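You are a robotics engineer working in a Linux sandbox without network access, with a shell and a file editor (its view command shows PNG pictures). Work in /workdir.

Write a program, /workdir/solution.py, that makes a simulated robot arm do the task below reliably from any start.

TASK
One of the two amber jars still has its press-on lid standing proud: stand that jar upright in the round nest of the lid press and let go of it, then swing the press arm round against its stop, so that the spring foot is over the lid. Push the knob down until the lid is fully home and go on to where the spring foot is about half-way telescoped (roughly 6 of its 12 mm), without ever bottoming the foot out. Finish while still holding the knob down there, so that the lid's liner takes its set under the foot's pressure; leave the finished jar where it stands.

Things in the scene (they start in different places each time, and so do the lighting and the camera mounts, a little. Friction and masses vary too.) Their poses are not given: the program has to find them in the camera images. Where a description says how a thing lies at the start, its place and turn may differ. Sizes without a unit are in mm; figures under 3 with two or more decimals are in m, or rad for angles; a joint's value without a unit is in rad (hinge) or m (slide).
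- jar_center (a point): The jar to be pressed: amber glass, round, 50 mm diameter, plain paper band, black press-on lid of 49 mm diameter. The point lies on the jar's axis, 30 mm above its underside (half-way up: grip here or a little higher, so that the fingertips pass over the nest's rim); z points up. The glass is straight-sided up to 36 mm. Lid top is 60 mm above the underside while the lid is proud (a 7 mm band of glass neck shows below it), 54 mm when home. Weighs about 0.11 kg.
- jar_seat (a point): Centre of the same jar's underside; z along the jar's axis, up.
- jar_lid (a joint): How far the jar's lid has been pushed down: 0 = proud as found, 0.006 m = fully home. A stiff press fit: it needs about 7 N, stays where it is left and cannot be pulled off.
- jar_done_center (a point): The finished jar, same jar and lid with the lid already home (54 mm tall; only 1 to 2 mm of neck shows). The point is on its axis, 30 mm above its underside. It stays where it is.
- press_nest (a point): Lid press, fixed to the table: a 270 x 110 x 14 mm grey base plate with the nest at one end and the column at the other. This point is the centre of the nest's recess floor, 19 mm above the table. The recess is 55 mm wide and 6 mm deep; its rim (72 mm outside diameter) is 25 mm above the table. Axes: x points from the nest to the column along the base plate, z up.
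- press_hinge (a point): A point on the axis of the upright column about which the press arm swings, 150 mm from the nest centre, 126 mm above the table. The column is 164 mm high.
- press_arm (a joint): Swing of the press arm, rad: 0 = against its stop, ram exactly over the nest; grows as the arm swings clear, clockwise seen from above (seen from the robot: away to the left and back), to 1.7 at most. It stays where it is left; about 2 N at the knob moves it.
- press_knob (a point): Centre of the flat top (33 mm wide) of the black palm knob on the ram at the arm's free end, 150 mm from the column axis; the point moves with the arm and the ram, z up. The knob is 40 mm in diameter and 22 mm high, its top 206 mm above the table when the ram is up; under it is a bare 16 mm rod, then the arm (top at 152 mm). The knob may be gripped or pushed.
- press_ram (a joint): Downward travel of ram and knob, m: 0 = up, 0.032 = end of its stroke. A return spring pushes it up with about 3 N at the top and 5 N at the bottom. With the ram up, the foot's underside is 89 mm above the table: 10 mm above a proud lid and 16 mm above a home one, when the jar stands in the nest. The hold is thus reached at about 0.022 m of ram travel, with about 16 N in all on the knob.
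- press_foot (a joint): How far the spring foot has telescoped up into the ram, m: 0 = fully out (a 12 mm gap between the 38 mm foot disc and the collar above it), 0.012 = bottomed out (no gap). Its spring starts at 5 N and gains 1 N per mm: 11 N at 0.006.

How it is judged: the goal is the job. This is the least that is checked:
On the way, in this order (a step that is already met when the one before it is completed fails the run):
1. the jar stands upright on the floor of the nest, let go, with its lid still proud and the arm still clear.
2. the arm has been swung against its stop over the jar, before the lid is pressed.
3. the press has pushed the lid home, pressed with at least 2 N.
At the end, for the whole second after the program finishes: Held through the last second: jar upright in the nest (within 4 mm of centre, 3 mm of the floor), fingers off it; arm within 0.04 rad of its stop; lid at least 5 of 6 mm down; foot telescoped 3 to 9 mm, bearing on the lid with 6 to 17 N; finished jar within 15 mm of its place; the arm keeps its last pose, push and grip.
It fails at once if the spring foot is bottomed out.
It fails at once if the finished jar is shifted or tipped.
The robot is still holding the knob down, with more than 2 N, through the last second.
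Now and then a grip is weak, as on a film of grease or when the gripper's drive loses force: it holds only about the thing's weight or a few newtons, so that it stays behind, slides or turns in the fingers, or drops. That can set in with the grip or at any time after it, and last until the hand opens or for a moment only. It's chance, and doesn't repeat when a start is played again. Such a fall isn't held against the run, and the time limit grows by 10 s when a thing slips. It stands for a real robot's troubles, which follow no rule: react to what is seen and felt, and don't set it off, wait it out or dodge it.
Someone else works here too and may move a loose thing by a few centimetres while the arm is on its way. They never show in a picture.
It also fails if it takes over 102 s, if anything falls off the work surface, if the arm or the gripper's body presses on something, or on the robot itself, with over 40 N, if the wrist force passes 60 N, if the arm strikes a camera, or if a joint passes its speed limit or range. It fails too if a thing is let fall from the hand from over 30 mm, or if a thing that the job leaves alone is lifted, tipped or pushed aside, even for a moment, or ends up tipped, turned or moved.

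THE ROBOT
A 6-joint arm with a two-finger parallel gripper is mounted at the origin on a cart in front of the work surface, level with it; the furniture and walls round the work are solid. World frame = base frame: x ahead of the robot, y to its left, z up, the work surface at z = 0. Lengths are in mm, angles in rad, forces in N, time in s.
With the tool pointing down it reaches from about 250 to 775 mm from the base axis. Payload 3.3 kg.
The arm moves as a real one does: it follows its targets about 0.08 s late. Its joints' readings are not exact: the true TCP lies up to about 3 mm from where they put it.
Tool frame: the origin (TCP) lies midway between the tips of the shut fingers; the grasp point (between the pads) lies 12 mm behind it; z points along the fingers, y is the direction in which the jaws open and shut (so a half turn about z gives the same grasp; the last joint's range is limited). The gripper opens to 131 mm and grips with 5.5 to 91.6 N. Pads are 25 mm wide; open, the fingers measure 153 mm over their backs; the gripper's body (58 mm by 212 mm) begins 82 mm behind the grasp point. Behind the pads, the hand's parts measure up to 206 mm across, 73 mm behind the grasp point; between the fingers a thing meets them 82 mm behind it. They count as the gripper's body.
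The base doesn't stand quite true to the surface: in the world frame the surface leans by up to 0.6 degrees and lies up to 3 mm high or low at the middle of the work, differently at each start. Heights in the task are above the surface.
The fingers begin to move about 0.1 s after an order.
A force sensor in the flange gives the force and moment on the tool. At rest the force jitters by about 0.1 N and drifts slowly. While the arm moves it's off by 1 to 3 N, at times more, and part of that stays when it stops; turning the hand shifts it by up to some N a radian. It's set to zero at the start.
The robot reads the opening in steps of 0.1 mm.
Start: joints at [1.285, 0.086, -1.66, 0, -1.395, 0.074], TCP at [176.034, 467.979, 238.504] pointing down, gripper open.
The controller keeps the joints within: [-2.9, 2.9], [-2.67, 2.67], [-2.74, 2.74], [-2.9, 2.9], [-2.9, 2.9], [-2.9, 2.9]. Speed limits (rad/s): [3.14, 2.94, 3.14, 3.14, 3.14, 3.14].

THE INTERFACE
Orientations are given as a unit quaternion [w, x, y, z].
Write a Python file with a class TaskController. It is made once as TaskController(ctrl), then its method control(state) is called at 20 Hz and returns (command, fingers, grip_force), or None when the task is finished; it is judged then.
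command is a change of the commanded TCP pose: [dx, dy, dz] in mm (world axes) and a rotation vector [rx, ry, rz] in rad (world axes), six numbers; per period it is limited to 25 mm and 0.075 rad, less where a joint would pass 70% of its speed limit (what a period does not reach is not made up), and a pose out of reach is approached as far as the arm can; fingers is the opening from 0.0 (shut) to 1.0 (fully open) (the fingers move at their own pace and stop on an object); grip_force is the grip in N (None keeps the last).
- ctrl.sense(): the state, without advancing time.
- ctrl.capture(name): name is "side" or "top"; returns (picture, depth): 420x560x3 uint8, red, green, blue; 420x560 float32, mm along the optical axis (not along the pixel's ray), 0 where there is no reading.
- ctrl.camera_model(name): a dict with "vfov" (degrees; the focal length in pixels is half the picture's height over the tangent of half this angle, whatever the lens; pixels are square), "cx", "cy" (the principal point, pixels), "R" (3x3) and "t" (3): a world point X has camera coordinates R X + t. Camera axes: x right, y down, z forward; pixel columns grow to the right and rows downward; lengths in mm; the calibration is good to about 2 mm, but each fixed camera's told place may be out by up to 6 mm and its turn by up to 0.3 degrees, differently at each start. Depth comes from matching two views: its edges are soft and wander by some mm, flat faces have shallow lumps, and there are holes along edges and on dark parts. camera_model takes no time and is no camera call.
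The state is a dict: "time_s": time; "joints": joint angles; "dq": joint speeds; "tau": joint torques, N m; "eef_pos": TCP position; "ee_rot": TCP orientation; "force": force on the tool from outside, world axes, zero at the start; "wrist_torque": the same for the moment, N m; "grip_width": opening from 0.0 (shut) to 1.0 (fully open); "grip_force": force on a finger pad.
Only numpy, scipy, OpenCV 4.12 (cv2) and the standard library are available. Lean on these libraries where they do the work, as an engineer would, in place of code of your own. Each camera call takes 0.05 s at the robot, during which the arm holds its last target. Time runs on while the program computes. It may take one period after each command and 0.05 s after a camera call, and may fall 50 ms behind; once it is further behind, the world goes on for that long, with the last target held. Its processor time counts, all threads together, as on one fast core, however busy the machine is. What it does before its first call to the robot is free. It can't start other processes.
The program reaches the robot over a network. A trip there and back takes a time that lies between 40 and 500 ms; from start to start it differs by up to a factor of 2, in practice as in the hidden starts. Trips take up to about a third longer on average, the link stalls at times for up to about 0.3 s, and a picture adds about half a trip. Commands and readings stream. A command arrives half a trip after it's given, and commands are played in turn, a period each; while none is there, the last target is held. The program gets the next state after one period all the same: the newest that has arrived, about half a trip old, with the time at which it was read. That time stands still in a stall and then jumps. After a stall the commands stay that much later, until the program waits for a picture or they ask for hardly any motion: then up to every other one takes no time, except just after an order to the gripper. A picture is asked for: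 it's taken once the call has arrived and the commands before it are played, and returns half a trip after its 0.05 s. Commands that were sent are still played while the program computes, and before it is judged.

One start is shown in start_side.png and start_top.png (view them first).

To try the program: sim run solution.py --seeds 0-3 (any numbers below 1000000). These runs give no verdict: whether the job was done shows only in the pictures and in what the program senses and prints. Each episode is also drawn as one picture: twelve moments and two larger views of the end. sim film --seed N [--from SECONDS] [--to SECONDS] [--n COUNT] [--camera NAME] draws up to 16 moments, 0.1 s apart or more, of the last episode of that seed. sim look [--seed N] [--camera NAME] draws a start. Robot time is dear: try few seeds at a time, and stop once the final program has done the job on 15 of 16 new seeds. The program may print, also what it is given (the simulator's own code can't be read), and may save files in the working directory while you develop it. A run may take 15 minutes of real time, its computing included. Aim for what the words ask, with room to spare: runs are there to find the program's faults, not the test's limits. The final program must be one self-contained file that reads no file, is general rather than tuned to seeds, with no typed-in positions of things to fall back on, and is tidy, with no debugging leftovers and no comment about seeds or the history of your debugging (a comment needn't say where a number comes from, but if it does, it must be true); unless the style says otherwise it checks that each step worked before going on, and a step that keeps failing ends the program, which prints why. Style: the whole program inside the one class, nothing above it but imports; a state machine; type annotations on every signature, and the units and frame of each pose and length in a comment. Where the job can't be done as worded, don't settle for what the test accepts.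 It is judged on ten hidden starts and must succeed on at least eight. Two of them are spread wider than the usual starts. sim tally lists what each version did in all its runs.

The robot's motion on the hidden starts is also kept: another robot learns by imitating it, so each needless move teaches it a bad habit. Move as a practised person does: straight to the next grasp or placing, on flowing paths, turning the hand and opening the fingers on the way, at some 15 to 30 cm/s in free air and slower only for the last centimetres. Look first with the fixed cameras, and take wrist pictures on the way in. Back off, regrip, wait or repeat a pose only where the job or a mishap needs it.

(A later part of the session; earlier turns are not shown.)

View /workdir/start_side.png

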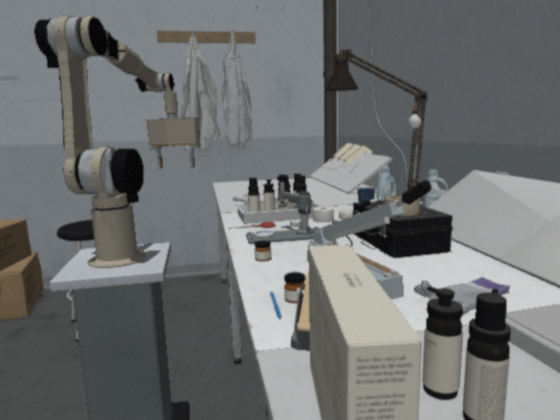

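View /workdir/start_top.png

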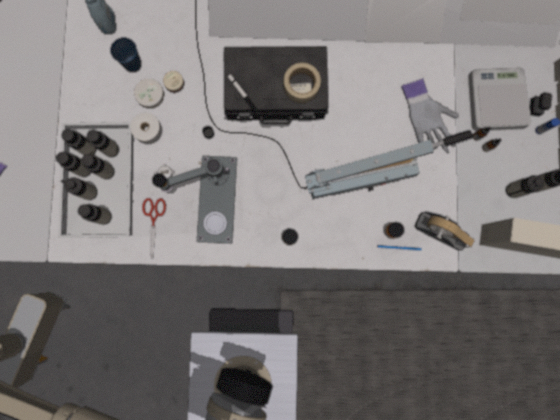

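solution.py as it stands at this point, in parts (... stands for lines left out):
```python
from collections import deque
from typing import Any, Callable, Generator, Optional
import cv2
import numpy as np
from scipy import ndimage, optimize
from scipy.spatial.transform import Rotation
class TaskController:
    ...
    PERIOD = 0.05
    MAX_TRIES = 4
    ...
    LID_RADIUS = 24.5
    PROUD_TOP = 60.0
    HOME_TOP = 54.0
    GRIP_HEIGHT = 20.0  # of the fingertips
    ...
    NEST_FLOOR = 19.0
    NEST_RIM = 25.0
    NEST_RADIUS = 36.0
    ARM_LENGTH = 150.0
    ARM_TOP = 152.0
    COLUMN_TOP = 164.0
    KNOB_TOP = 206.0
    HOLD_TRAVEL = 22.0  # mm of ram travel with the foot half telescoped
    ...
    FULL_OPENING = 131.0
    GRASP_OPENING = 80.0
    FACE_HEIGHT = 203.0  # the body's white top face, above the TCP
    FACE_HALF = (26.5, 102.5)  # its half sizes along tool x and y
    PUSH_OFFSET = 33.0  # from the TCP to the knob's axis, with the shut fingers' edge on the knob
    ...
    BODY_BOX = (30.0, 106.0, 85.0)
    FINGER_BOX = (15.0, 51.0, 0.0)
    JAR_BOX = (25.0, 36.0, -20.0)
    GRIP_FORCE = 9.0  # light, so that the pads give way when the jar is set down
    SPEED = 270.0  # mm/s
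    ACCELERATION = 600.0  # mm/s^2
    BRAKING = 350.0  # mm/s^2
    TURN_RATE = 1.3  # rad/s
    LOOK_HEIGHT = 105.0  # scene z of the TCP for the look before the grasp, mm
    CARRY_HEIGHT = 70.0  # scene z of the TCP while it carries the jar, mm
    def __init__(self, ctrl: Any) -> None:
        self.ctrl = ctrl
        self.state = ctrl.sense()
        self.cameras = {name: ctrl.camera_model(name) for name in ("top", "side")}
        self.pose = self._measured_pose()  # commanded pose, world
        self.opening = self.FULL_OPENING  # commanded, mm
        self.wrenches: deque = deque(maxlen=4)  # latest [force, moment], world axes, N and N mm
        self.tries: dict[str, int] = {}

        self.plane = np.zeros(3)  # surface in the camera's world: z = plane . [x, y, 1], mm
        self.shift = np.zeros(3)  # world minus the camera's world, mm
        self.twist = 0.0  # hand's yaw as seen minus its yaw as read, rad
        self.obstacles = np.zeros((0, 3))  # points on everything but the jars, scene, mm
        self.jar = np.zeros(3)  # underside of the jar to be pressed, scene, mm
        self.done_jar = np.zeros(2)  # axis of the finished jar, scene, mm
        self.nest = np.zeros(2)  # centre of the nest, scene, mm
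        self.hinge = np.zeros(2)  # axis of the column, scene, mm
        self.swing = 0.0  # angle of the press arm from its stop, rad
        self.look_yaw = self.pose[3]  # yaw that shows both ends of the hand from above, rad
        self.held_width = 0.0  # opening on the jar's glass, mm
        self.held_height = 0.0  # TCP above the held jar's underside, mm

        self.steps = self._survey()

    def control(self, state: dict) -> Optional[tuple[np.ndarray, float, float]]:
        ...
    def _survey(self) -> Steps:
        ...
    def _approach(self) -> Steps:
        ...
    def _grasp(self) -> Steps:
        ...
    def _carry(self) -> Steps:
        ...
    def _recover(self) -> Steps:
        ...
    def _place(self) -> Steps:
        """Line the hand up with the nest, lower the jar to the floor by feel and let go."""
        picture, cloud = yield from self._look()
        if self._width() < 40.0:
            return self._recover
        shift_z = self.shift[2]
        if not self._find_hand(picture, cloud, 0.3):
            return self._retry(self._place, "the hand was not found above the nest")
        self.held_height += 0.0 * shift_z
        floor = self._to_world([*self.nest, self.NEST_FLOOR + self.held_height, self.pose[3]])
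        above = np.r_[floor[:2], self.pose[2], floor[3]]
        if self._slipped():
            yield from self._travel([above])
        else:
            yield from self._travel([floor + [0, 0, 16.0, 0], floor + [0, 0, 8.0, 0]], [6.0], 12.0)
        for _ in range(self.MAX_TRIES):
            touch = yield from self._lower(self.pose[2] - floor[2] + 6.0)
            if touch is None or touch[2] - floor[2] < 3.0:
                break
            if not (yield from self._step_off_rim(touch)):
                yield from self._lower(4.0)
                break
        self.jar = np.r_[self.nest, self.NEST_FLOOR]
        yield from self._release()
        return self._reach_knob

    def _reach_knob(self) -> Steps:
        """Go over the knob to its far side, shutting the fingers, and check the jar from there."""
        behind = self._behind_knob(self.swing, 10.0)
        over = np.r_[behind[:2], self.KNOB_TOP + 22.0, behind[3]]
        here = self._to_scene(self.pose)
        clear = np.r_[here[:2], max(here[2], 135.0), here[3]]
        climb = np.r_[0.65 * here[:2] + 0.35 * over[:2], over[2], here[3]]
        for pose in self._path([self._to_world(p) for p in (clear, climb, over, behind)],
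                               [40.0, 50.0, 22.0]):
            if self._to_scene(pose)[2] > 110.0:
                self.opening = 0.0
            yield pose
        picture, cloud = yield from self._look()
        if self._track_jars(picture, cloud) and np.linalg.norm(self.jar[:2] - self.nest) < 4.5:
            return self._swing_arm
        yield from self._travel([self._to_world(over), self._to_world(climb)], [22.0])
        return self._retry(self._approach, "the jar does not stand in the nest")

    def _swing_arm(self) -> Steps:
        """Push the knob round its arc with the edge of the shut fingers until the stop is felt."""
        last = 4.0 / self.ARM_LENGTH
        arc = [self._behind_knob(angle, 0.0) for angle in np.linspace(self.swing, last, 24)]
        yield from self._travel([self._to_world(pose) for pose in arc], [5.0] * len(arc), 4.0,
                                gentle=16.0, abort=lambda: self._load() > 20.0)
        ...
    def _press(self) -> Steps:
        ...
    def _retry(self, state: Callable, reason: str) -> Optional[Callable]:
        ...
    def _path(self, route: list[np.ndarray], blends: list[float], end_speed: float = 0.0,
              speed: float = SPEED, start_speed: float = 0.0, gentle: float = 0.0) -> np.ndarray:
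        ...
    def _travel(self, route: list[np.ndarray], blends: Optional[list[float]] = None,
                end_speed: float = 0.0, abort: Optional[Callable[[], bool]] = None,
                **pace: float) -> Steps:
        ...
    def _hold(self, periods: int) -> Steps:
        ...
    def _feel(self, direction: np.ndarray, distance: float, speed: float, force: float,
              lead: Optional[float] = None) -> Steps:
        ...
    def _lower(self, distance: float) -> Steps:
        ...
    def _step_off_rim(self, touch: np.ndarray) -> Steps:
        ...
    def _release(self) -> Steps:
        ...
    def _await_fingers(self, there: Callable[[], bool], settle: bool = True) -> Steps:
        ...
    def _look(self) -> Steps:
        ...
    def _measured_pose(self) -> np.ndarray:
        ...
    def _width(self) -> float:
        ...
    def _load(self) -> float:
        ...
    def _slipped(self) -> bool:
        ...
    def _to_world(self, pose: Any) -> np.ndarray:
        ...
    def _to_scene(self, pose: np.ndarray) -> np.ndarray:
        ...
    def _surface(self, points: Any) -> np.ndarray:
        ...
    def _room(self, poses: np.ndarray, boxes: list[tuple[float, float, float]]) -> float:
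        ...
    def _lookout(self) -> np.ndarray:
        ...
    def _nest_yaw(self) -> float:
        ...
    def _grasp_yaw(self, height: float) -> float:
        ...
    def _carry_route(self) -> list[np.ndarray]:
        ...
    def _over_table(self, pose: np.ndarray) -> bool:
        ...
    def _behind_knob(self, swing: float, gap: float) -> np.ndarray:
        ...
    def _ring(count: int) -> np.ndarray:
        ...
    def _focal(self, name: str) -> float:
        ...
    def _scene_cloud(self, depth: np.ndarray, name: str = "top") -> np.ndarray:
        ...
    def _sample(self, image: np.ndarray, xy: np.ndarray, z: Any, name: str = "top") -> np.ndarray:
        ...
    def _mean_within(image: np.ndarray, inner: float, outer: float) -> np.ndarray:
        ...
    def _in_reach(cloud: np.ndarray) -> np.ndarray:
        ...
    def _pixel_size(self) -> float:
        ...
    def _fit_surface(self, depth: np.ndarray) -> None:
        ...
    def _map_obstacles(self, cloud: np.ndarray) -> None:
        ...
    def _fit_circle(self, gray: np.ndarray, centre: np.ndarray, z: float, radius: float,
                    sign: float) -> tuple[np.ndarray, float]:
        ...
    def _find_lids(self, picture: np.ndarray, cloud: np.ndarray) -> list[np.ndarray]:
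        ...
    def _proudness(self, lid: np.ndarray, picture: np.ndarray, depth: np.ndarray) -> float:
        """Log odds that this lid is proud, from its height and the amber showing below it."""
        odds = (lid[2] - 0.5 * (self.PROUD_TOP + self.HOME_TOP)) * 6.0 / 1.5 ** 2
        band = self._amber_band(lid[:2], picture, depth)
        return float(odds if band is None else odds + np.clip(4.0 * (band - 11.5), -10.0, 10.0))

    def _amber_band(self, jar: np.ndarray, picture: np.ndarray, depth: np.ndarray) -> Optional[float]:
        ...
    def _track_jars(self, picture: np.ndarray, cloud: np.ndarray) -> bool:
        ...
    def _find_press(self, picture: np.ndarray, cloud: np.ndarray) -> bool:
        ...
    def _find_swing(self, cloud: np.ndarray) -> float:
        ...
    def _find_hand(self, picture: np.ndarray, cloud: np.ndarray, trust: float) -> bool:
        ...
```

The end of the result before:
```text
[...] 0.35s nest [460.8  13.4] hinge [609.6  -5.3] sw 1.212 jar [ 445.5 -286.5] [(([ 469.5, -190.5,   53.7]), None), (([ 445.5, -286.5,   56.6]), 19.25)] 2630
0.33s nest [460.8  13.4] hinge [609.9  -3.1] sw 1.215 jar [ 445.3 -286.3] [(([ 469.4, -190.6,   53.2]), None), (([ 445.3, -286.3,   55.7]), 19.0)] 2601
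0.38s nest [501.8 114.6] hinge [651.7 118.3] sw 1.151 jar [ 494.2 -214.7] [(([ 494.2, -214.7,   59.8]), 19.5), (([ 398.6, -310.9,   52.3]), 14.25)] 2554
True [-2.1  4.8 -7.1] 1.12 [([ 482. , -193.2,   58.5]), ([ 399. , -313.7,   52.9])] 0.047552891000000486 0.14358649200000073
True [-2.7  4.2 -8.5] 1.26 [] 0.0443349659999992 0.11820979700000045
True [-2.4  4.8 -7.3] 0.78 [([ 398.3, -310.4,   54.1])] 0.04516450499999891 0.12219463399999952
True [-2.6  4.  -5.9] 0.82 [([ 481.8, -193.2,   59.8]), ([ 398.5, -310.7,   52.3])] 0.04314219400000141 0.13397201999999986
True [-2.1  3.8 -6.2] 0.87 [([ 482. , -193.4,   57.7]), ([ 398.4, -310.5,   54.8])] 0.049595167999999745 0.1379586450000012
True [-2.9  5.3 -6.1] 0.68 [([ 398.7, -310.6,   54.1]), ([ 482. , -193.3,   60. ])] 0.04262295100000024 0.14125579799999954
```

```bash
cd /workdir; cat > ed.py <<'E'
class Ed:
    def __enter__(s): s.s=open('/workdir/solution.py').read(); return s
    def __call__(s,a,b):
        assert s.s.count(a)==1,(s.s.count(a),a)
        s.s=s.s.replace(a,b)
    def between(s,a,b,new):
        i=s.s.index(a); j=s.s.index(b,i); s.s=s.s[:i]+new+s.s[j:]
    def __exit__(s,t,*a):
        if t is None: open('/workdir/solution.py','w').write(s.s)
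E
python3 - <<'E'
from ed import Ed
with Ed() as r:
    r("np.clip(4.0 * (band - 11.5), -10.0, 10.0)","np.clip(6.0 * (band - 17.0), -15.0, 15.0)")
    r("        shift_z = self.shift[2]\n","")
    r("        self.held_height += 0.0 * shift_z\n","")
    r("        self.tries: dict","        self.free_wrench = np.zeros(6)  # the same, just before the latest touch\n        self.tries: dict")
    r("        self.jar = np.zeros(3)","        self.drop_offs = np.zeros((0, 2))  # places beyond the surface's edge, scene, mm\n        self.jar = np.zeros(3)")
E
cat > wrap.txt <<'E'

import pickle
np.set_printoptions(precision=1,suppress=True,linewidth=200)
Base=TaskController
class Spy:
    def __init__(s,c): s.c=c; s.shots=[]
    def sense(s): return s.c.sense()
    def camera_model(s,n): return s.c.camera_model(n)
    def capture(s,n):
        r=s.c.capture(n); s.shots.append((n,r,s.c.sense())); return r
class TaskController(Base):
    def __init__(s,c):
        super().__init__(Spy(c)); s.log=[]; s.last=None
    def control(s,st):
        out=super().control(st)
        name=s.steps.__name__ if s.steps else 'end'
        if name!=s.last: print('%.1f'%st['time_s'],name,'shift',s.shift,'jar',s.jar,'w %.1f'%s._width()); s.last=name
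        s.log.append((name,st,s.pose.copy(),s.opening))
        if out is None:
            tag='%d'%abs(s.cameras['top']['t'][0]*1000); print('tag',tag,'nest',s.nest,'done',s.done_jar,'swing %.2f'%s.swing)
            pickle.dump(dict(log=s.log,shots=s.ctrl.shots,cams=s.cameras),open('/workdir/data/r_%s.pkl'%tag,'wb'))
        return out
    def _feel(s,d,*a,**k):
        p=s.pose.copy(); r=yield from super()._feel(d,*a,**k)
        n=s.steps.__name__
        if r is None: print('   feel none',n)
        elif n=='_swing_arm': print('   stop beyond expected %.1f'%((r-s._to_world(s._behind_knob(0,0))[:3])@d))
        elif n=='_press': print('   knob above expected %.1f'%(s._to_scene(np.r_[r,0])[2]-206))
        else: print('   touch',d,'above floor %.1f'%(s._to_scene(np.r_[r,0])[2]-19-s.held_height))
        return r
    def _track_jars(s,*a):
        j=s.jar.copy(); r=super()._track_jars(*a); print('   track',r,s.jar-j); return r
E
cat > mk.sh <<'E'
cat solution.py wrap.txt $1 > dev.py
E
sh mk.sh; sim run dev.py --seeds 0
```

```text
seed 0: ran (21.99 s, 0.54 s of it while the program computed)
  peaks (forces smoothed over 0.04 s; joint_speed as a share of its limit): {'wrist_N': 16.57, 'joint_speed': 0.44}
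  printed:
    0.0 _approach shift [  0.   0. -10.] jar [517.6 -85.    0. ] w 131.0
       track True [0.4 0.6 0. ]
    3.4 _grasp shift [-6.4 -2.4 -5.6] jar [518.  -84.4   0. ] w 80.0
    5.7 _carry shift [-6.4 -2.4 -5.6] jar [518.  -84.4   0. ] w 49.3
    7.3 _place shift [-6.4 -2.4 -5.6] jar [518.  -84.4   0. ] w 49.3
       touch [ 0.  0. -1.] above floor 0.1
    9.6 _reach_knob shift [-6.6 -1.7 -6. ] jar [510.2  70.5  19. ] w 57.3
       track True [ 0.7 -1.3 -6.5]
    11.9 _swing_arm shift [-6.6 -1.7 -6. ] jar [510.9  69.2  12.5] w 0.5
       stop beyond expected 2.7
    16.6 _press shift [-6.6 -1.7 -6. ] jar [510.9  69.2  12.5] w 0.5
       knob above expected -2.4
    Holding the knob 20.2 mm down with 15.2 N.
    20.5 end shift [-6.6 -1.7 -6. ] jar [510.9  69.2  12.5] w 0.5
    tag 57466 nest [510.2  70.5] done [ 494.7 -296. ] swing 1.41
seed 0 drawn, picture: /workdir/pics/film_10_0.png
1 run
```

View /workdir/pics/film_10_0.png

```bash
cd /workdir; cat > lg.py <<'E'
import pickle,sys,numpy as np
np.set_printoptions(precision=1,suppress=True,linewidth=200)
d=pickle.load(open('data/r_%s.pkl'%sys.argv[1],'rb')); a,b,k=float(sys.argv[2]),float(sys.argv[3]),int(sys.argv[4])
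for n,st,p,o in d['log'][::k]:
    if a<=st['time_s']<=b: print('%.2f'%st['time_s'],n,p[:3],'%.2f'%p[3],st['eef_pos'],st['force'],'w%.1f g%.1f'%(st['grip_width']*131,st['grip_force']))
E
python3 lg.py 57466 4 30 2
```

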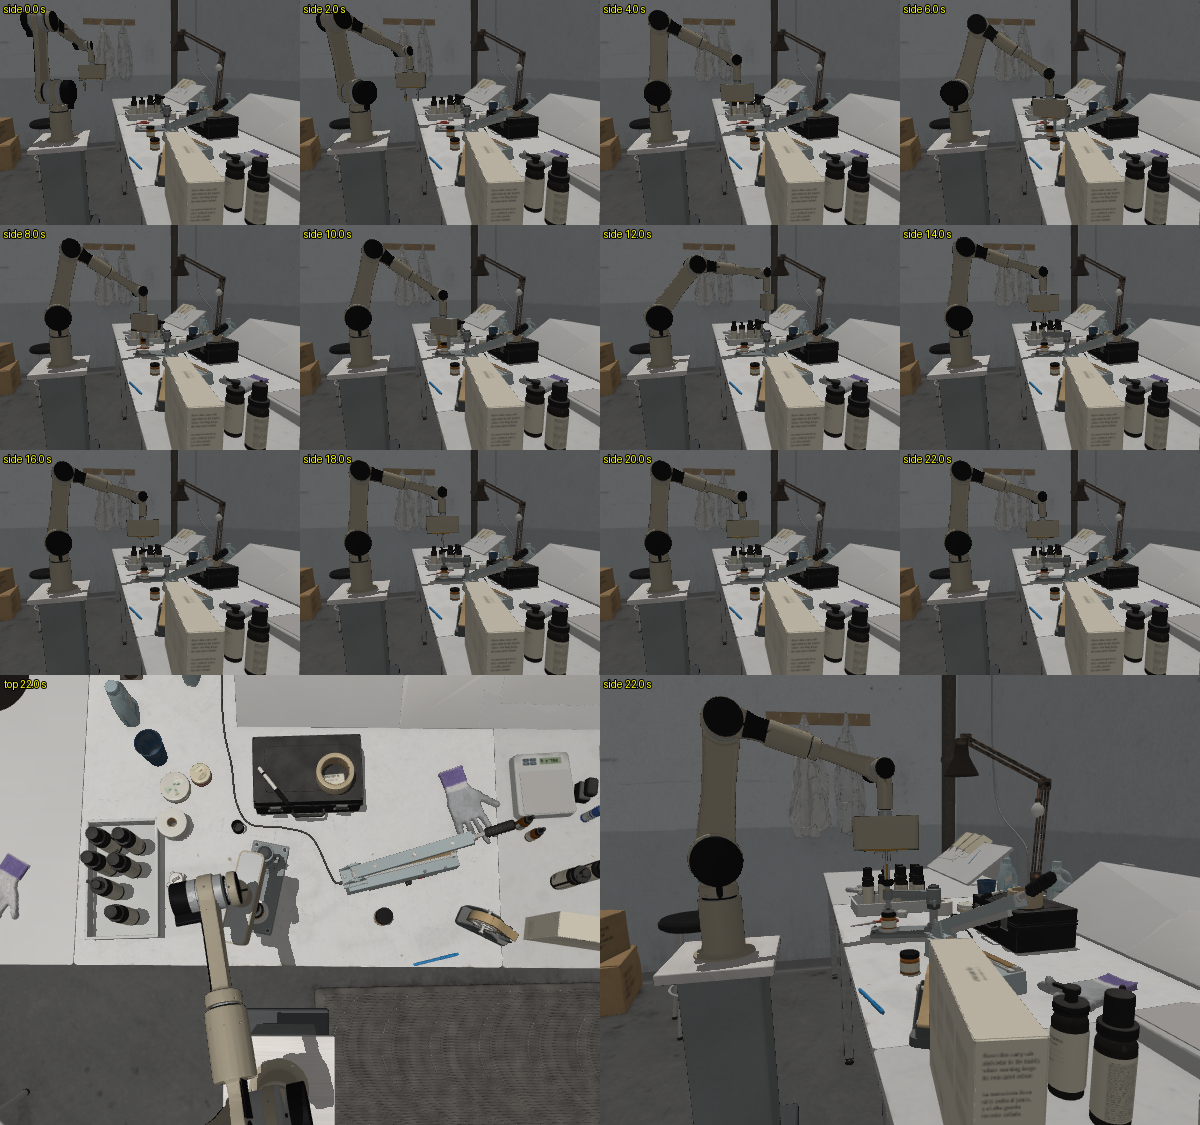

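```text
4.05 _grasp [470.3   7.2 105.8] 1.15 [460.8  29.7 105.7] [-0.7  1.2 -0.2] w80.0 g0.0
4.14 _grasp [478.3 -11.  106.4] 1.10 [463.3  24.8 105.9] [-0.6  0.1 -0.6] w80.0 g0.0
4.24 _grasp [487.9 -33.  107.1] 1.04 [468.3  14.8 106.2] [-0.2  0.4  0.6] w80.0 g0.0
4.33 _grasp [496.5 -52.5 107.7] 0.99 [474.5   2.6 106.6] [-0.9  1.2 -0.1] w80.0 g0.0
4.44 _grasp [503.7 -68.8 106. ] 0.95 [484.8 -20.9 107.4] [ 0.3 -0.1 -0.2] w80.0 g0.0
4.54 _grasp [508.7 -80.2  98.1] 0.92 [494.3 -42.5 107.9] [ 1.7  0.9 -0.8] w80.0 g0.0
4.65 _grasp [511.2 -86.   83.6] 0.90 [503.1 -62.5 107.7] [ 2.  -0.7  0. ] w80.0 g0.0
4.75 _grasp [511.6 -86.8  65.4] 0.90 [507.6 -76.4 103.3] [ 0.5 -2.1  1.8] w80.0 g0.0
4.83 _grasp [511.6 -86.8  50.4] 0.90 [510.5 -83.6  94.1] [ 0.3 -1.1 -0.5] w80.0 g0.0
4.93 _grasp [511.6 -86.8  38.8] 0.90 [514.9 -87.4  79.1] [2.9 0.  1.1] w80.0 g0.0
5.04 _grasp [511.6 -86.8  30.4] 0.90 [514.2 -87.5  60. ] [ 1.1 -1.1 -0.9] w80.0 g0.0
5.14 _grasp [511.6 -86.8  25.5] 0.90 [513.2 -87.3  45.7] [-0.3 -1.2 -2.4] w80.0 g0.0
5.23 _grasp [511.6 -86.8  23.8] 0.90 [512.6 -87.3  35.9] [ 1.6 -1.1 -0.4] w80.0 g0.0
5.35 _grasp [511.6 -86.8  23.8] 0.90 [512.1 -87.2  27.9] [ 1.4 -0.1  0.3] w80.0 g0.0
5.45 _grasp [511.6 -86.8  23.8] 0.90 [511.8 -87.2  24.8] [ 1.1 -0.6 -0. ] w80.0 g0.0
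5.54 _grasp [511.6 -86.8  23.8] 0.90 [511.9 -87.2  24.4] [ 1.3 -0.7 -0.1] w79.1 g0.0
5.64 _grasp [511.6 -86.8  23.8] 0.90 [512.  -87.2  24.4] [ 1.3 -0.5 -0. ] w62.0 g0.0
5.74 _carry [511.6 -86.8  24.6] 0.90 [511.9 -87.2  24.4] [ 2.  -0.6  2. ] w49.3 g9.0
5.85 _carry [511.6 -86.8  30.5] 0.90 [512.  -87.2  24.4] [ 1.9 -0.7  2. ] w49.3 g9.0
5.95 _carry [511.6 -86.8  42.4] 0.90 [511.9 -87.2  24.4] [ 2.  -0.7  2. ] w49.3 g9.0
6.03 _carry [511.6 -86.7  57.6] 0.90 [511.9 -87.2  24.5] [ 1.6 -0.2 -2.5] w49.3 g9.0
6.14 _carry [511.4 -83.7  69.1] 0.89 [507.7 -86.8  30.7] [ 0.1 -0.3 -3. ] w49.3 g9.0
6.24 _carry [511.  -75.7  73.8] 0.88 [507.7 -86.5  45.8] [-0.2 -0.5 -1.8] w49.3 g9.0
6.33 _carry [510.3 -61.6  73.9] 0.85 [510.4 -85.9  60.5] [ 0.5 -1.8  0.6] w49.3 g9.0
6.43 _carry [509.3 -41.6  74.1] 0.81 [512.3 -81.4  73.1] [ 0.9 -1.5 -0.4] w49.3 g9.0
6.55 _carry [508.  -16.8  74.3] 0.76 [513.8 -69.9  77. ] [ 0.6 -2.7 -1.3] w49.3 g9.0
6.62 _carry [506.9   5.7  74.4] 0.71 [513.5 -57.9  77.1] [ 1.2 -2.  -1. ] w49.3 g9.0
6.73 _carry [505.9  24.8  74.6] 0.68 [511.3 -34.6  76.6] [ 1.2 -2.4 -1.1] w49.3 g9.0
6.85 _carry [505.2  40.4  74.7] 0.64 [509.4  -5.9  76.9] [ 3.3 -0.8 -0. ] w49.3 g9.0
6.95 _carry [504.6  52.5  74.7] 0.62 [508.3  15.7  77.2] [ 1.5 -0.7 -0.7] w49.3 g9.0
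7.05 _carry [504.1  61.2  74.8] 0.60 [507.4  33.4  77.3] [ 2.2 -1.5 -0.6] w49.3 g9.0
7.13 _carry [503.9  66.3  74.8] 0.59 [506.5  45.3  77.3] [ 1.6 -0.4 -0.4] w49.3 g9.0
7.25 _carry [503.8  68.1  74.9] 0.59 [505.2  57.9  77.2] [ 2.  -0.7 -2.3] w49.3 g9.0
7.33 _place [503.8  68.1  74.9] 0.59 [504.4  64.   77.2] [ 2.5 -1.1 -1.7] w49.3 g9.0
7.69 _place [503.7  68.2  72.2] 0.59 [503.3  68.5  75.9] [ 2.8 -1.  -1.4] w49.3 g9.0
7.79 _place [503.7  68.6  64.5] 0.59 [503.1  68.4  75.4] [ 2.8 -0.9 -1.6] w49.3 g9.0
7.89 _place [503.6  68.8  57.2] 0.59 [503.3  68.5  74.5] [ 2.4 -1.1 -0.6] w49.3 g9.0
7.98 _place [503.6  68.8  53. ] 0.59 [506.2  69.1  71.2] [ 2.1 -1.5 -0.1] w49.3 g9.0
8.09 _place [503.6  68.8  52. ] 0.59 [506.3  69.1  61.9] [ 2.5 -0.7 -1. ] w49.3 g9.0
8.19 _place [503.6  68.8  51.6] 0.59 [503.9  68.6  54.4] [ 2.2 -0.8 -1.7] w49.3 g9.0
8.28 _place [503.6  68.8  50.7] 0.59 [503.4  68.5  51.9] [ 2.4 -1.5 -1.9] w49.3 g9.0
8.38 _place [503.6  68.8  49.8] 0.59 [503.6  68.8  51.7] [ 2.  -1.3 -0.9] w49.3 g9.0
8.49 _place [503.6  68.8  48.9] 0.59 [504.1  69.1  51.7] [ 2.6 -1.4 -1.1] w49.3 g9.0
8.58 _place [503.6  68.8  48. ] 0.59 [504.2  69.2  51.3] [ 2.4 -1.1 -1.2] w49.3 g9.0
8.68 _place [503.6  68.8  47.1] 0.59 [504.1  69.2  50.5] [ 2.4 -1.5 -1.4] w49.3 g9.0
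8.78 _place [503.6  68.8  46.2] 0.59 [503.9  69.1  49.3] [ 3.3 -1.4 -1.4] w49.3 g9.0
8.88 _place [503.6  68.8  45.3] 0.59 [503.8  69.1  48.1] [ 2.3 -1.2 -1.5] w49.3 g9.0
8.99 _place [503.6  68.8  44.4] 0.59 [503.7  69.1  47. ] [ 2.2 -1.6 -0.8] w49.3 g9.0
9.08 _place [503.6  68.8  43.5] 0.59 [503.7  69.1  46.2] [ 1.7 -1.7 -1. ] w49.3 g9.0
9.19 _place [503.6  68.8  42.6] 0.59 [503.7  69.1  45.2] [ 2.3 -1.8 -1. ] w49.3 g9.0
9.28 _place [503.6  68.8  41.7] 0.59 [503.6  69.   44.4] [ 1.6 -2.1  0.3] w49.3 g9.0
9.39 _place [503.6  68.8  41.7] 0.59 [503.6  68.9  44.1] [-1.  -2.2 13.5] w49.3 g9.0
9.45 _place [503.6  68.8  41.7] 0.59 [503.8  68.8  44. ] [-1.6 -2.7 16.5] w49.3 g9.0
9.58 _place [503.6  68.8  41.7] 0.59 [504.2  68.8  43.5] [ 1.7 -1.  -0.2] w50.2 g0.0
9.69 _reach_knob [503.6  68.8  44.7] 0.59 [504.2  68.8  42.4] [ 2.7 -1.5  0.2] w69.1 g0.0
9.78 _reach_knob [503.6  68.8  53.7] 0.59 [503.9  68.8  42. ] [ 2.3 -1.7 -0.1] w78.4 g0.0
9.88 _reach_knob [503.6  68.8  68.7] 0.59 [503.9  68.7  42. ] [ 2.4 -1.5  0.1] w79.8 g0.0
9.99 _reach_knob [503.6  68.8  89.6] 0.59 [501.8  68.3  43.4] [ 1.7 -0.3 -2.2] w80.0 g0.0
10.07 _reach_knob [504.6  69.4 115.8] 0.59 [499.4  67.8  51.3] [ 1.7 -0.4 -2.3] w80.0 g0.0
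10.19 _reach_knob [510.8  73.2 141.7] 0.59 [501.2  68.2  72.9] [ 2.   0.3 -0.6] w80.0 g0.0
10.29 _reach_knob [522.5  80.3 164.9] 0.59 [501.8  68.3  96.6] [ 2.  -2.1 -0.5] w80.0 g0.0
10.36 _reach_knob [537.3  89.4 185.5] 0.59 [503.1  69.  114.6] [ 1.6 -3.  -0.9] w78.3 g0.0
10.48 _reach_knob [552.9  98.9 205.4] 0.58 [512.6  74.4 148.3] [ 2.4 -2.2 -1.2] w54.7 g0.0
10.58 _reach_knob [571.6 110.3 221. ] 0.55 [526.4  82.4 173.6] [ 1.8 -2.   1.6] w31.7 g0.0
10.69 _reach_knob [593.1 123.5 230.3] 0.48 [543.1  92.5 196.3] [ 3.6 -2.1  1.5] w7.3 g0.0
10.79 _reach_knob [615.9 137.4 233.1] 0.37 [559.5 102.7 214.8] [-0.6 -3.9  0.9] w0.9 g0.0
10.89 _reach_knob [638.1 150.9 233.2] 0.26 [579.6 114.8 229. ] [ 3.1 -2.9  0.8] w0.5 g0.0
10.97 _reach_knob [657.4 162.7 233.3] 0.17 [596.3 124.9 235.1] [ 3.  -1.6  0.6] w0.5 g0.0
11.08 _reach_knob [673.7 172.7 233.4] 0.09 [622.9 141.2 237.1] [ 3.2 -3.3 -1.1] w0.5 g0.0
11.19 _reach_knob [687.  180.8 232.6] 0.02 [645.8 155.3 235.9] [ 2.1 -1.6 -1. ] w0.5 g0.0
11.28 _reach_knob [695.8 186.2 226.2] -0.02 [661.2 164.7 235.5] [ 2.7 -2.8  0.6] w0.5 g0.0
11.39 _reach_knob [698.8 188.  214. ] -0.03 [679.4 175.8 235.5] [ 3.7 -3.7 -0.1] w0.5 g0.0
11.48 _reach_knob [698.8 188.  203.5] -0.03 [691.  182.7 233.7] [ 4.1 -3.3 -0.2] w0.5 g0.0
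11.59 _reach_knob [698.8 188.  196.5] -0.03 [697.4 187.  224.5] [ 3.4 -3.2  1.2] w0.5 g0.0
11.68 _reach_knob [698.8 188.  193.3] -0.03 [699.6 188.1 214.9] [ 4.3 -4.5  0.8] w0.5 g0.0
11.79 _reach_knob [698.8 188.  192.6] -0.03 [698.5 187.8 202.9] [ 3.4 -4.2 -0.7] w0.5 g0.0
11.88 _swing_arm [698.  188.  192.6] -0.03 [698.2 187.7 197.3] [ 3.4 -4.5 -0.8] w0.5 g0.0
12.38 _swing_arm [693.6 188.2 192.6] -0.03 [698.8 188.2 193.1] [ 3.5 -3.5  0.2] w0.5 g0.0
12.49 _swing_arm [688.8 188.6 192.6] -0.03 [698.9 188.2 192.9] [ 3.9 -3.3  1.3] w0.5 g0.0
12.59 _swing_arm [684.  189.4 192.6] -0.00 [696.4 187.9 189.6] [ 4.  -3.3 -0.4] w0.5 g0.0
12.70 _swing_arm [676.7 190.9 192.6] 0.05 [691.  188.1 188.8] [ 5.8 -4.3 -2.1] w0.5 g0.8
12.79 _swing_arm [663.7 192.5 192.6] 0.13 [686.3 188.7 190.7] [ 5.  -3.7 -1.9] w0.5 g0.8
12.89 _swing_arm [645.4 193.  192.5] 0.25 [681.2 190.  192.3] [ 5.8 -5.1 -1.7] w0.5 g1.0
13.00 _swing_arm [626.1 191.1 192.5] 0.38 [671.1 191.7 192.1] [ 7.2 -5.5  1.7] w0.5 g1.1
13.10 _swing_arm [607.2 186.8 192.4] 0.50 [655.3 192.9 192.1] [ 7.2 -3.2  0.6] w0.5 g1.2
13.20 _swing_arm [588.9 180.1 192.4] 0.63 [635.4 192.2 192.1] [ 5.3 -3.4 -0.3] w0.5 g1.1
13.30 _swing_arm [571.7 171.2 192.3] 0.76 [615.7 189.1 192.4] [ 6.7 -2.3 -2.4] w0.5 g1.1
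13.40 _swing_arm [555.7 160.1 192.2] 0.88 [597.2 183.7 192.5] [ 5.5 -1.1 -1.9] w0.5 g1.1
13.49 _swing_arm [541.3 147.3 192. ] 1.01 [580.6 177.5 192.6] [ 3.5 -0.8 -0.7] w0.5 g1.1
13.60 _swing_arm [530.2 134.7 191.9] 1.12 [562.1 168.7 192.7] [ 3.5  1.  -1.8] w0.5 g0.9
13.69 _swing_arm [522.3 123.7 191.8] 1.21 [548.  158.1 192.7] [ 3.2  1.9 -0.7] w0.5 g0.9
13.79 _swing_arm [517.  114.9 191.8] 1.27 [534.7 145.2 192.6] [ 0.6 -0.7 -0.2] w0.5 g0.9
13.90 _swing_arm [513.7 108.8 191.7] 1.32 [524.  132.3 192.5] [-0.9  0.9 -1.3] w0.5 g1.0
13.98 _swing_arm [512.1 105.6 191.7] 1.34 [518.4 123.9 192.4] [-1.7  2.2  0.9] w0.5 g1.0
14.07 _swing_arm [511.7 104.9 191.7] 1.35 [514.1 116.7 192.3] [-1.5  2.9  0.8] w0.5 g1.0
14.18 _swing_arm [511.7 104.9 191.7] 1.35 [511.2 111.  192.3] [-2.4  2.4  0.4] w0.5 g1.0
14.29 _swing_arm [511.7 104.9 191.7] 1.35 [510.4 108.4 192.3] [-1.9  2.6 -0.1] w0.5 g0.9
14.40 _swing_arm [511.7 104.9 191.7] 1.35 [511.  107.4 192.3] [-0.9  1.9 -0.2] w0.5 g0.8
14.47 _swing_arm [511.7 104.9 191.7] 1.35 [511.1 106.8 192.3] [-1.1  2.2 -0. ] w0.5 g0.8
14.59 _swing_arm [511.7 104.6 191.7] 1.35 [511.2 106.2 192.2] [-1.3  2.4 -0.4] w0.5 g0.8
14.69 _swing_arm [511.6 104.2 191.7] 1.35 [511.3 105.9 192.3] [-1.4  2.4 -0.3] w0.5 g0.8
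14.79 _swing_arm [511.5 103.9 191.7] 1.35 [511.3 105.6 192.3] [-1.4  2.3 -0.3] w0.5 g0.8
14.90 _swing_arm [511.5 103.5 191.7] 1.35 [511.4 105.1 192.3] [-1.6  2.1 -0.3] w0.5 g0.8
15.00 _swing_arm [511.4 103.2 191.7] 1.35 [511.5 104.7 192.3] [-1.6  2.3 -0.5] w0.5 g0.8
15.07 _swing_arm [511.3 102.8 191.7] 1.35 [511.6 104.3 192.3] [-1.6  2.5 -0.3] w0.5 g0.8
15.19 _swing_arm [511.2 102.4 191.7] 1.35 [511.7 103.8 192.3] [-1.4  2.6 -0. ] w0.5 g0.8
15.28 _swing_arm [511.1 102.  191.7] 1.35 [511.8 103.4 192.3] [-1.5  2.4 -0.1] w0.5 g0.8
15.38 _swing_arm [511.1 101.6 191.7] 1.35 [511.9 103.  192.3] [-1.8  2.1 -0.3] w0.5 g0.8
15.49 _swing_arm [511.  101.2 191.7] 1.35 [511.8 102.5 192.2] [-1.1  2.1  1.3] w0.5 g0.8
15.60 _swing_arm [510.9 100.8 191.7] 1.35 [511.7 101.9 191.8] [-0.2  1.4  1.6] w0.5 g0.8
15.70 _swing_arm [510.8 100.4 191.7] 1.35 [511.5 101.5 191.4] [0.4 1.9 1.4] w0.5 g0.8
15.78 _swing_arm [510.8 100.  191.7] 1.35 [511.4 101.1 191.5] [ 1.1  1.9 -0.1] w0.5 g0.9
15.90 _swing_arm [510.7  99.6 191.7] 1.35 [511.1 100.6 191.6] [ 1.1  1.7 -1.5] w0.5 g0.9
15.97 _swing_arm [510.6  99.2 191.7] 1.35 [511.  100.3 191.7] [ 0.6  2.3 -1.7] w0.5 g0.9
16.09 _swing_arm [510.5  98.8 191.7] 1.35 [510.9  99.9 191.8] [ 0.1  2.2 -1.5] w0.5 g0.9
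16.18 _swing_arm [510.4  98.4 191.7] 1.35 [510.8  99.6 191.9] [-0.5  2.1 -1.6] w0.5 g0.8
16.27 _swing_arm [510.4  98.1 191.7] 1.35 [510.7  99.3 192. ] [-0.7  2.  -1.2] w0.5 g0.8
16.39 _swing_arm [510.3  97.7 191.7] 1.35 [510.6  98.8 192. ] [-1.4  2.2 -1. ] w0.5 g0.8
16.49 _swing_arm [510.2  97.3 191.7] 1.35 [510.6  98.5 192.1] [-0.7  4.5 -1.7] w0.5 g1.9
16.60 _press [510.4  97.9 191.9] 1.35 [510.5  98.4 192.1] [ 0.6  7.4 -2.8] w0.5 g3.5
16.70 _press [511.1 101.  195.3] 1.35 [510.5  98.4 192.1] [ 0.8  8.5 -3.3] w0.5 g3.9
16.80 _press [511.1 101.  205.5] 1.35 [510.5  98.4 192.2] [ 1.3  8.9 -3.5] w0.5 g4.2
16.90 _press [511.  100.8 216.9] 1.35 [510.5  98.4 192.2] [ 1.9  7.1 -4.5] w0.5 g3.5
16.98 _press [509.9  96.  223.6] 1.35 [510.2  98.6 194.4] [ 2.2  4.8 -6. ] w0.5 g2.6
17.09 _press [507.4  85.  224.4] 1.35 [509.9  98.6 206.5] [-0.6 -0.3  0.2] w0.5 g0.0
17.18 _press [505.   74.9 224.2] 1.35 [511.3  99.  219. ] [-0.9  0.8  0.8] w0.5 g0.0
17.28 _press [503.6  69.  220.9] 1.35 [510.9  95.8 226.1] [-0.9  1.9  0.6] w0.5 g0.0
17.40 _press [503.6  68.8 216.4] 1.35 [508.5  83.1 227.6] [-1.3  0.2 -0.1] w0.5 g0.0
17.49 _press [503.6  68.8 215.4] 1.35 [504.5  73.2 225.5] [-0.4 -0.3 -0.5] w0.5 g0.0
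17.60 _press [503.6  68.8 214.8] 1.35 [502.5  68.3 220.7] [-1.  -0.  -1.2] w0.5 g0.0
17.69 _press [503.6  68.8 213.6] 1.35 [502.9  68.3 218.1] [-1.3  0.6 -0.5] w0.5 g0.0
17.79 _press [503.6  68.8 212.4] 1.35 [503.3  68.3 217.7] [-1.2  0.4  0.2] w0.5 g0.0
17.88 _press [503.6  68.8 211.2] 1.35 [503.9  68.5 217. ] [-0.7  0.6 -0.1] w0.5 g0.0
17.99 _press [503.6  68.8 210. ] 1.35 [504.   68.5 214.7] [-0.9  0.6  0.3] w0.5 g0.0
18.07 _press [503.6  68.8 208.8] 1.35 [503.8  68.4 213.1] [-0.5  0.7  0.4] w0.5 g0.0
18.19 _press [503.6  68.8 207.6] 1.35 [503.7  68.4 211.4] [-1.1 -0.3 -0.1] w0.5 g0.0
18.28 _press [503.6  68.8 206.4] 1.35 [503.8  68.4 210.3] [-0.4  0.  -0.2] w0.5 g0.0
18.38 _press [503.6  68.8 205.2] 1.35 [503.8  68.4 209.1] [-0.7  0.2  0.5] w0.5 g0.0
18.49 _press [503.6  68.8 204. ] 1.35 [503.8  68.5 208. ] [-1.7  0.1  3.6] w0.5 g1.6
18.59 _press [503.6  68.8 202.7] 1.35 [503.8  68.4 207.1] [-1.9  0.4  3.9] w0.5 g1.6
18.69 _press [503.6  68.8 201.3] 1.35 [503.8  68.5 206.2] [-2.4  0.4  3.5] w0.5 g1.7
18.80 _press [503.6  68.8 199.9] 1.35 [503.8  68.5 204.7] [-2.2  0.9  3.4] w0.5 g1.7
18.89 _press [503.6  68.8 198.6] 1.35 [503.8  68.5 203.4] [-1.6  0.6  3.8] w0.5 g1.8
18.98 _press [503.6  68.8 197.2] 1.35 [503.8  68.5 202.1] [-1.8  0.4  3.5] w0.5 g1.8
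19.10 _press [503.6  68.8 195.8] 1.35 [503.8  68.5 200.5] [-1.4 -1.3  4. ] w0.5 g1.9
19.19 _press [503.6  68.8 194.5] 1.35 [503.8  68.6 199.3] [-2.  -1.1  4.1] w0.5 g2.0
19.27 _press [503.6  68.8 193.1] 1.35 [503.8  68.6 198.4] [-2.7 -1.7  9.2] w0.5 g4.8
19.38 _press [503.6  68.8 191.7] 1.35 [503.8  68.7 197.5] [-4.1 -2.  10.7] w0.5 g5.4
19.48 _press [503.6  68.8 190.4] 1.35 [503.8  68.7 196.3] [-4.2 -2.  11.3] w0.5 g5.8
19.59 _press [503.6  68.8 189. ] 1.35 [503.8  68.7 194.8] [-3.9 -1.6 11.9] w0.5 g5.9
19.68 _press [503.6  68.8 187.6] 1.35 [503.8  68.7 193.6] [-4.3 -1.6 12.1] w0.5 g6.0
19.79 _press [503.6  68.8 186.7] 1.35 [503.8  68.7 192.2] [-4.5 -1.8 12.3] w0.5 g6.0
19.90 _press [503.6  68.8 186. ] 1.35 [503.8  68.7 190.7] [-4.9 -2.  12.3] w0.5 g6.1
19.99 _press [503.6  68.8 186. ] 1.35 [503.8  68.7 189.5] [-4.2 -1.9 13.8] w0.5 g6.7
20.09 _press [503.6  68.8 186. ] 1.35 [503.8  68.7 188.5] [-4.6 -1.7 14.5] w0.5 g7.2
20.19 _press [503.6  68.8 186. ] 1.35 [503.8  68.7 188. ] [-4.9 -1.8 15.3] w0.5 g7.5
20.29 _press [503.6  68.8 186. ] 1.35 [503.8  68.7 187.8] [-5.1 -1.9 15.2] w0.5 g7.5
20.40 _press [503.6  68.8 186. ] 1.35 [503.8  68.7 187.8] [-5.3 -1.9 15.1] w0.5 g7.5
20.50 _press [503.6  68.8 186. ] 1.35 [503.8  68.7 187.8] [-4.9 -1.9 15.2] w0.5 g7.5
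```

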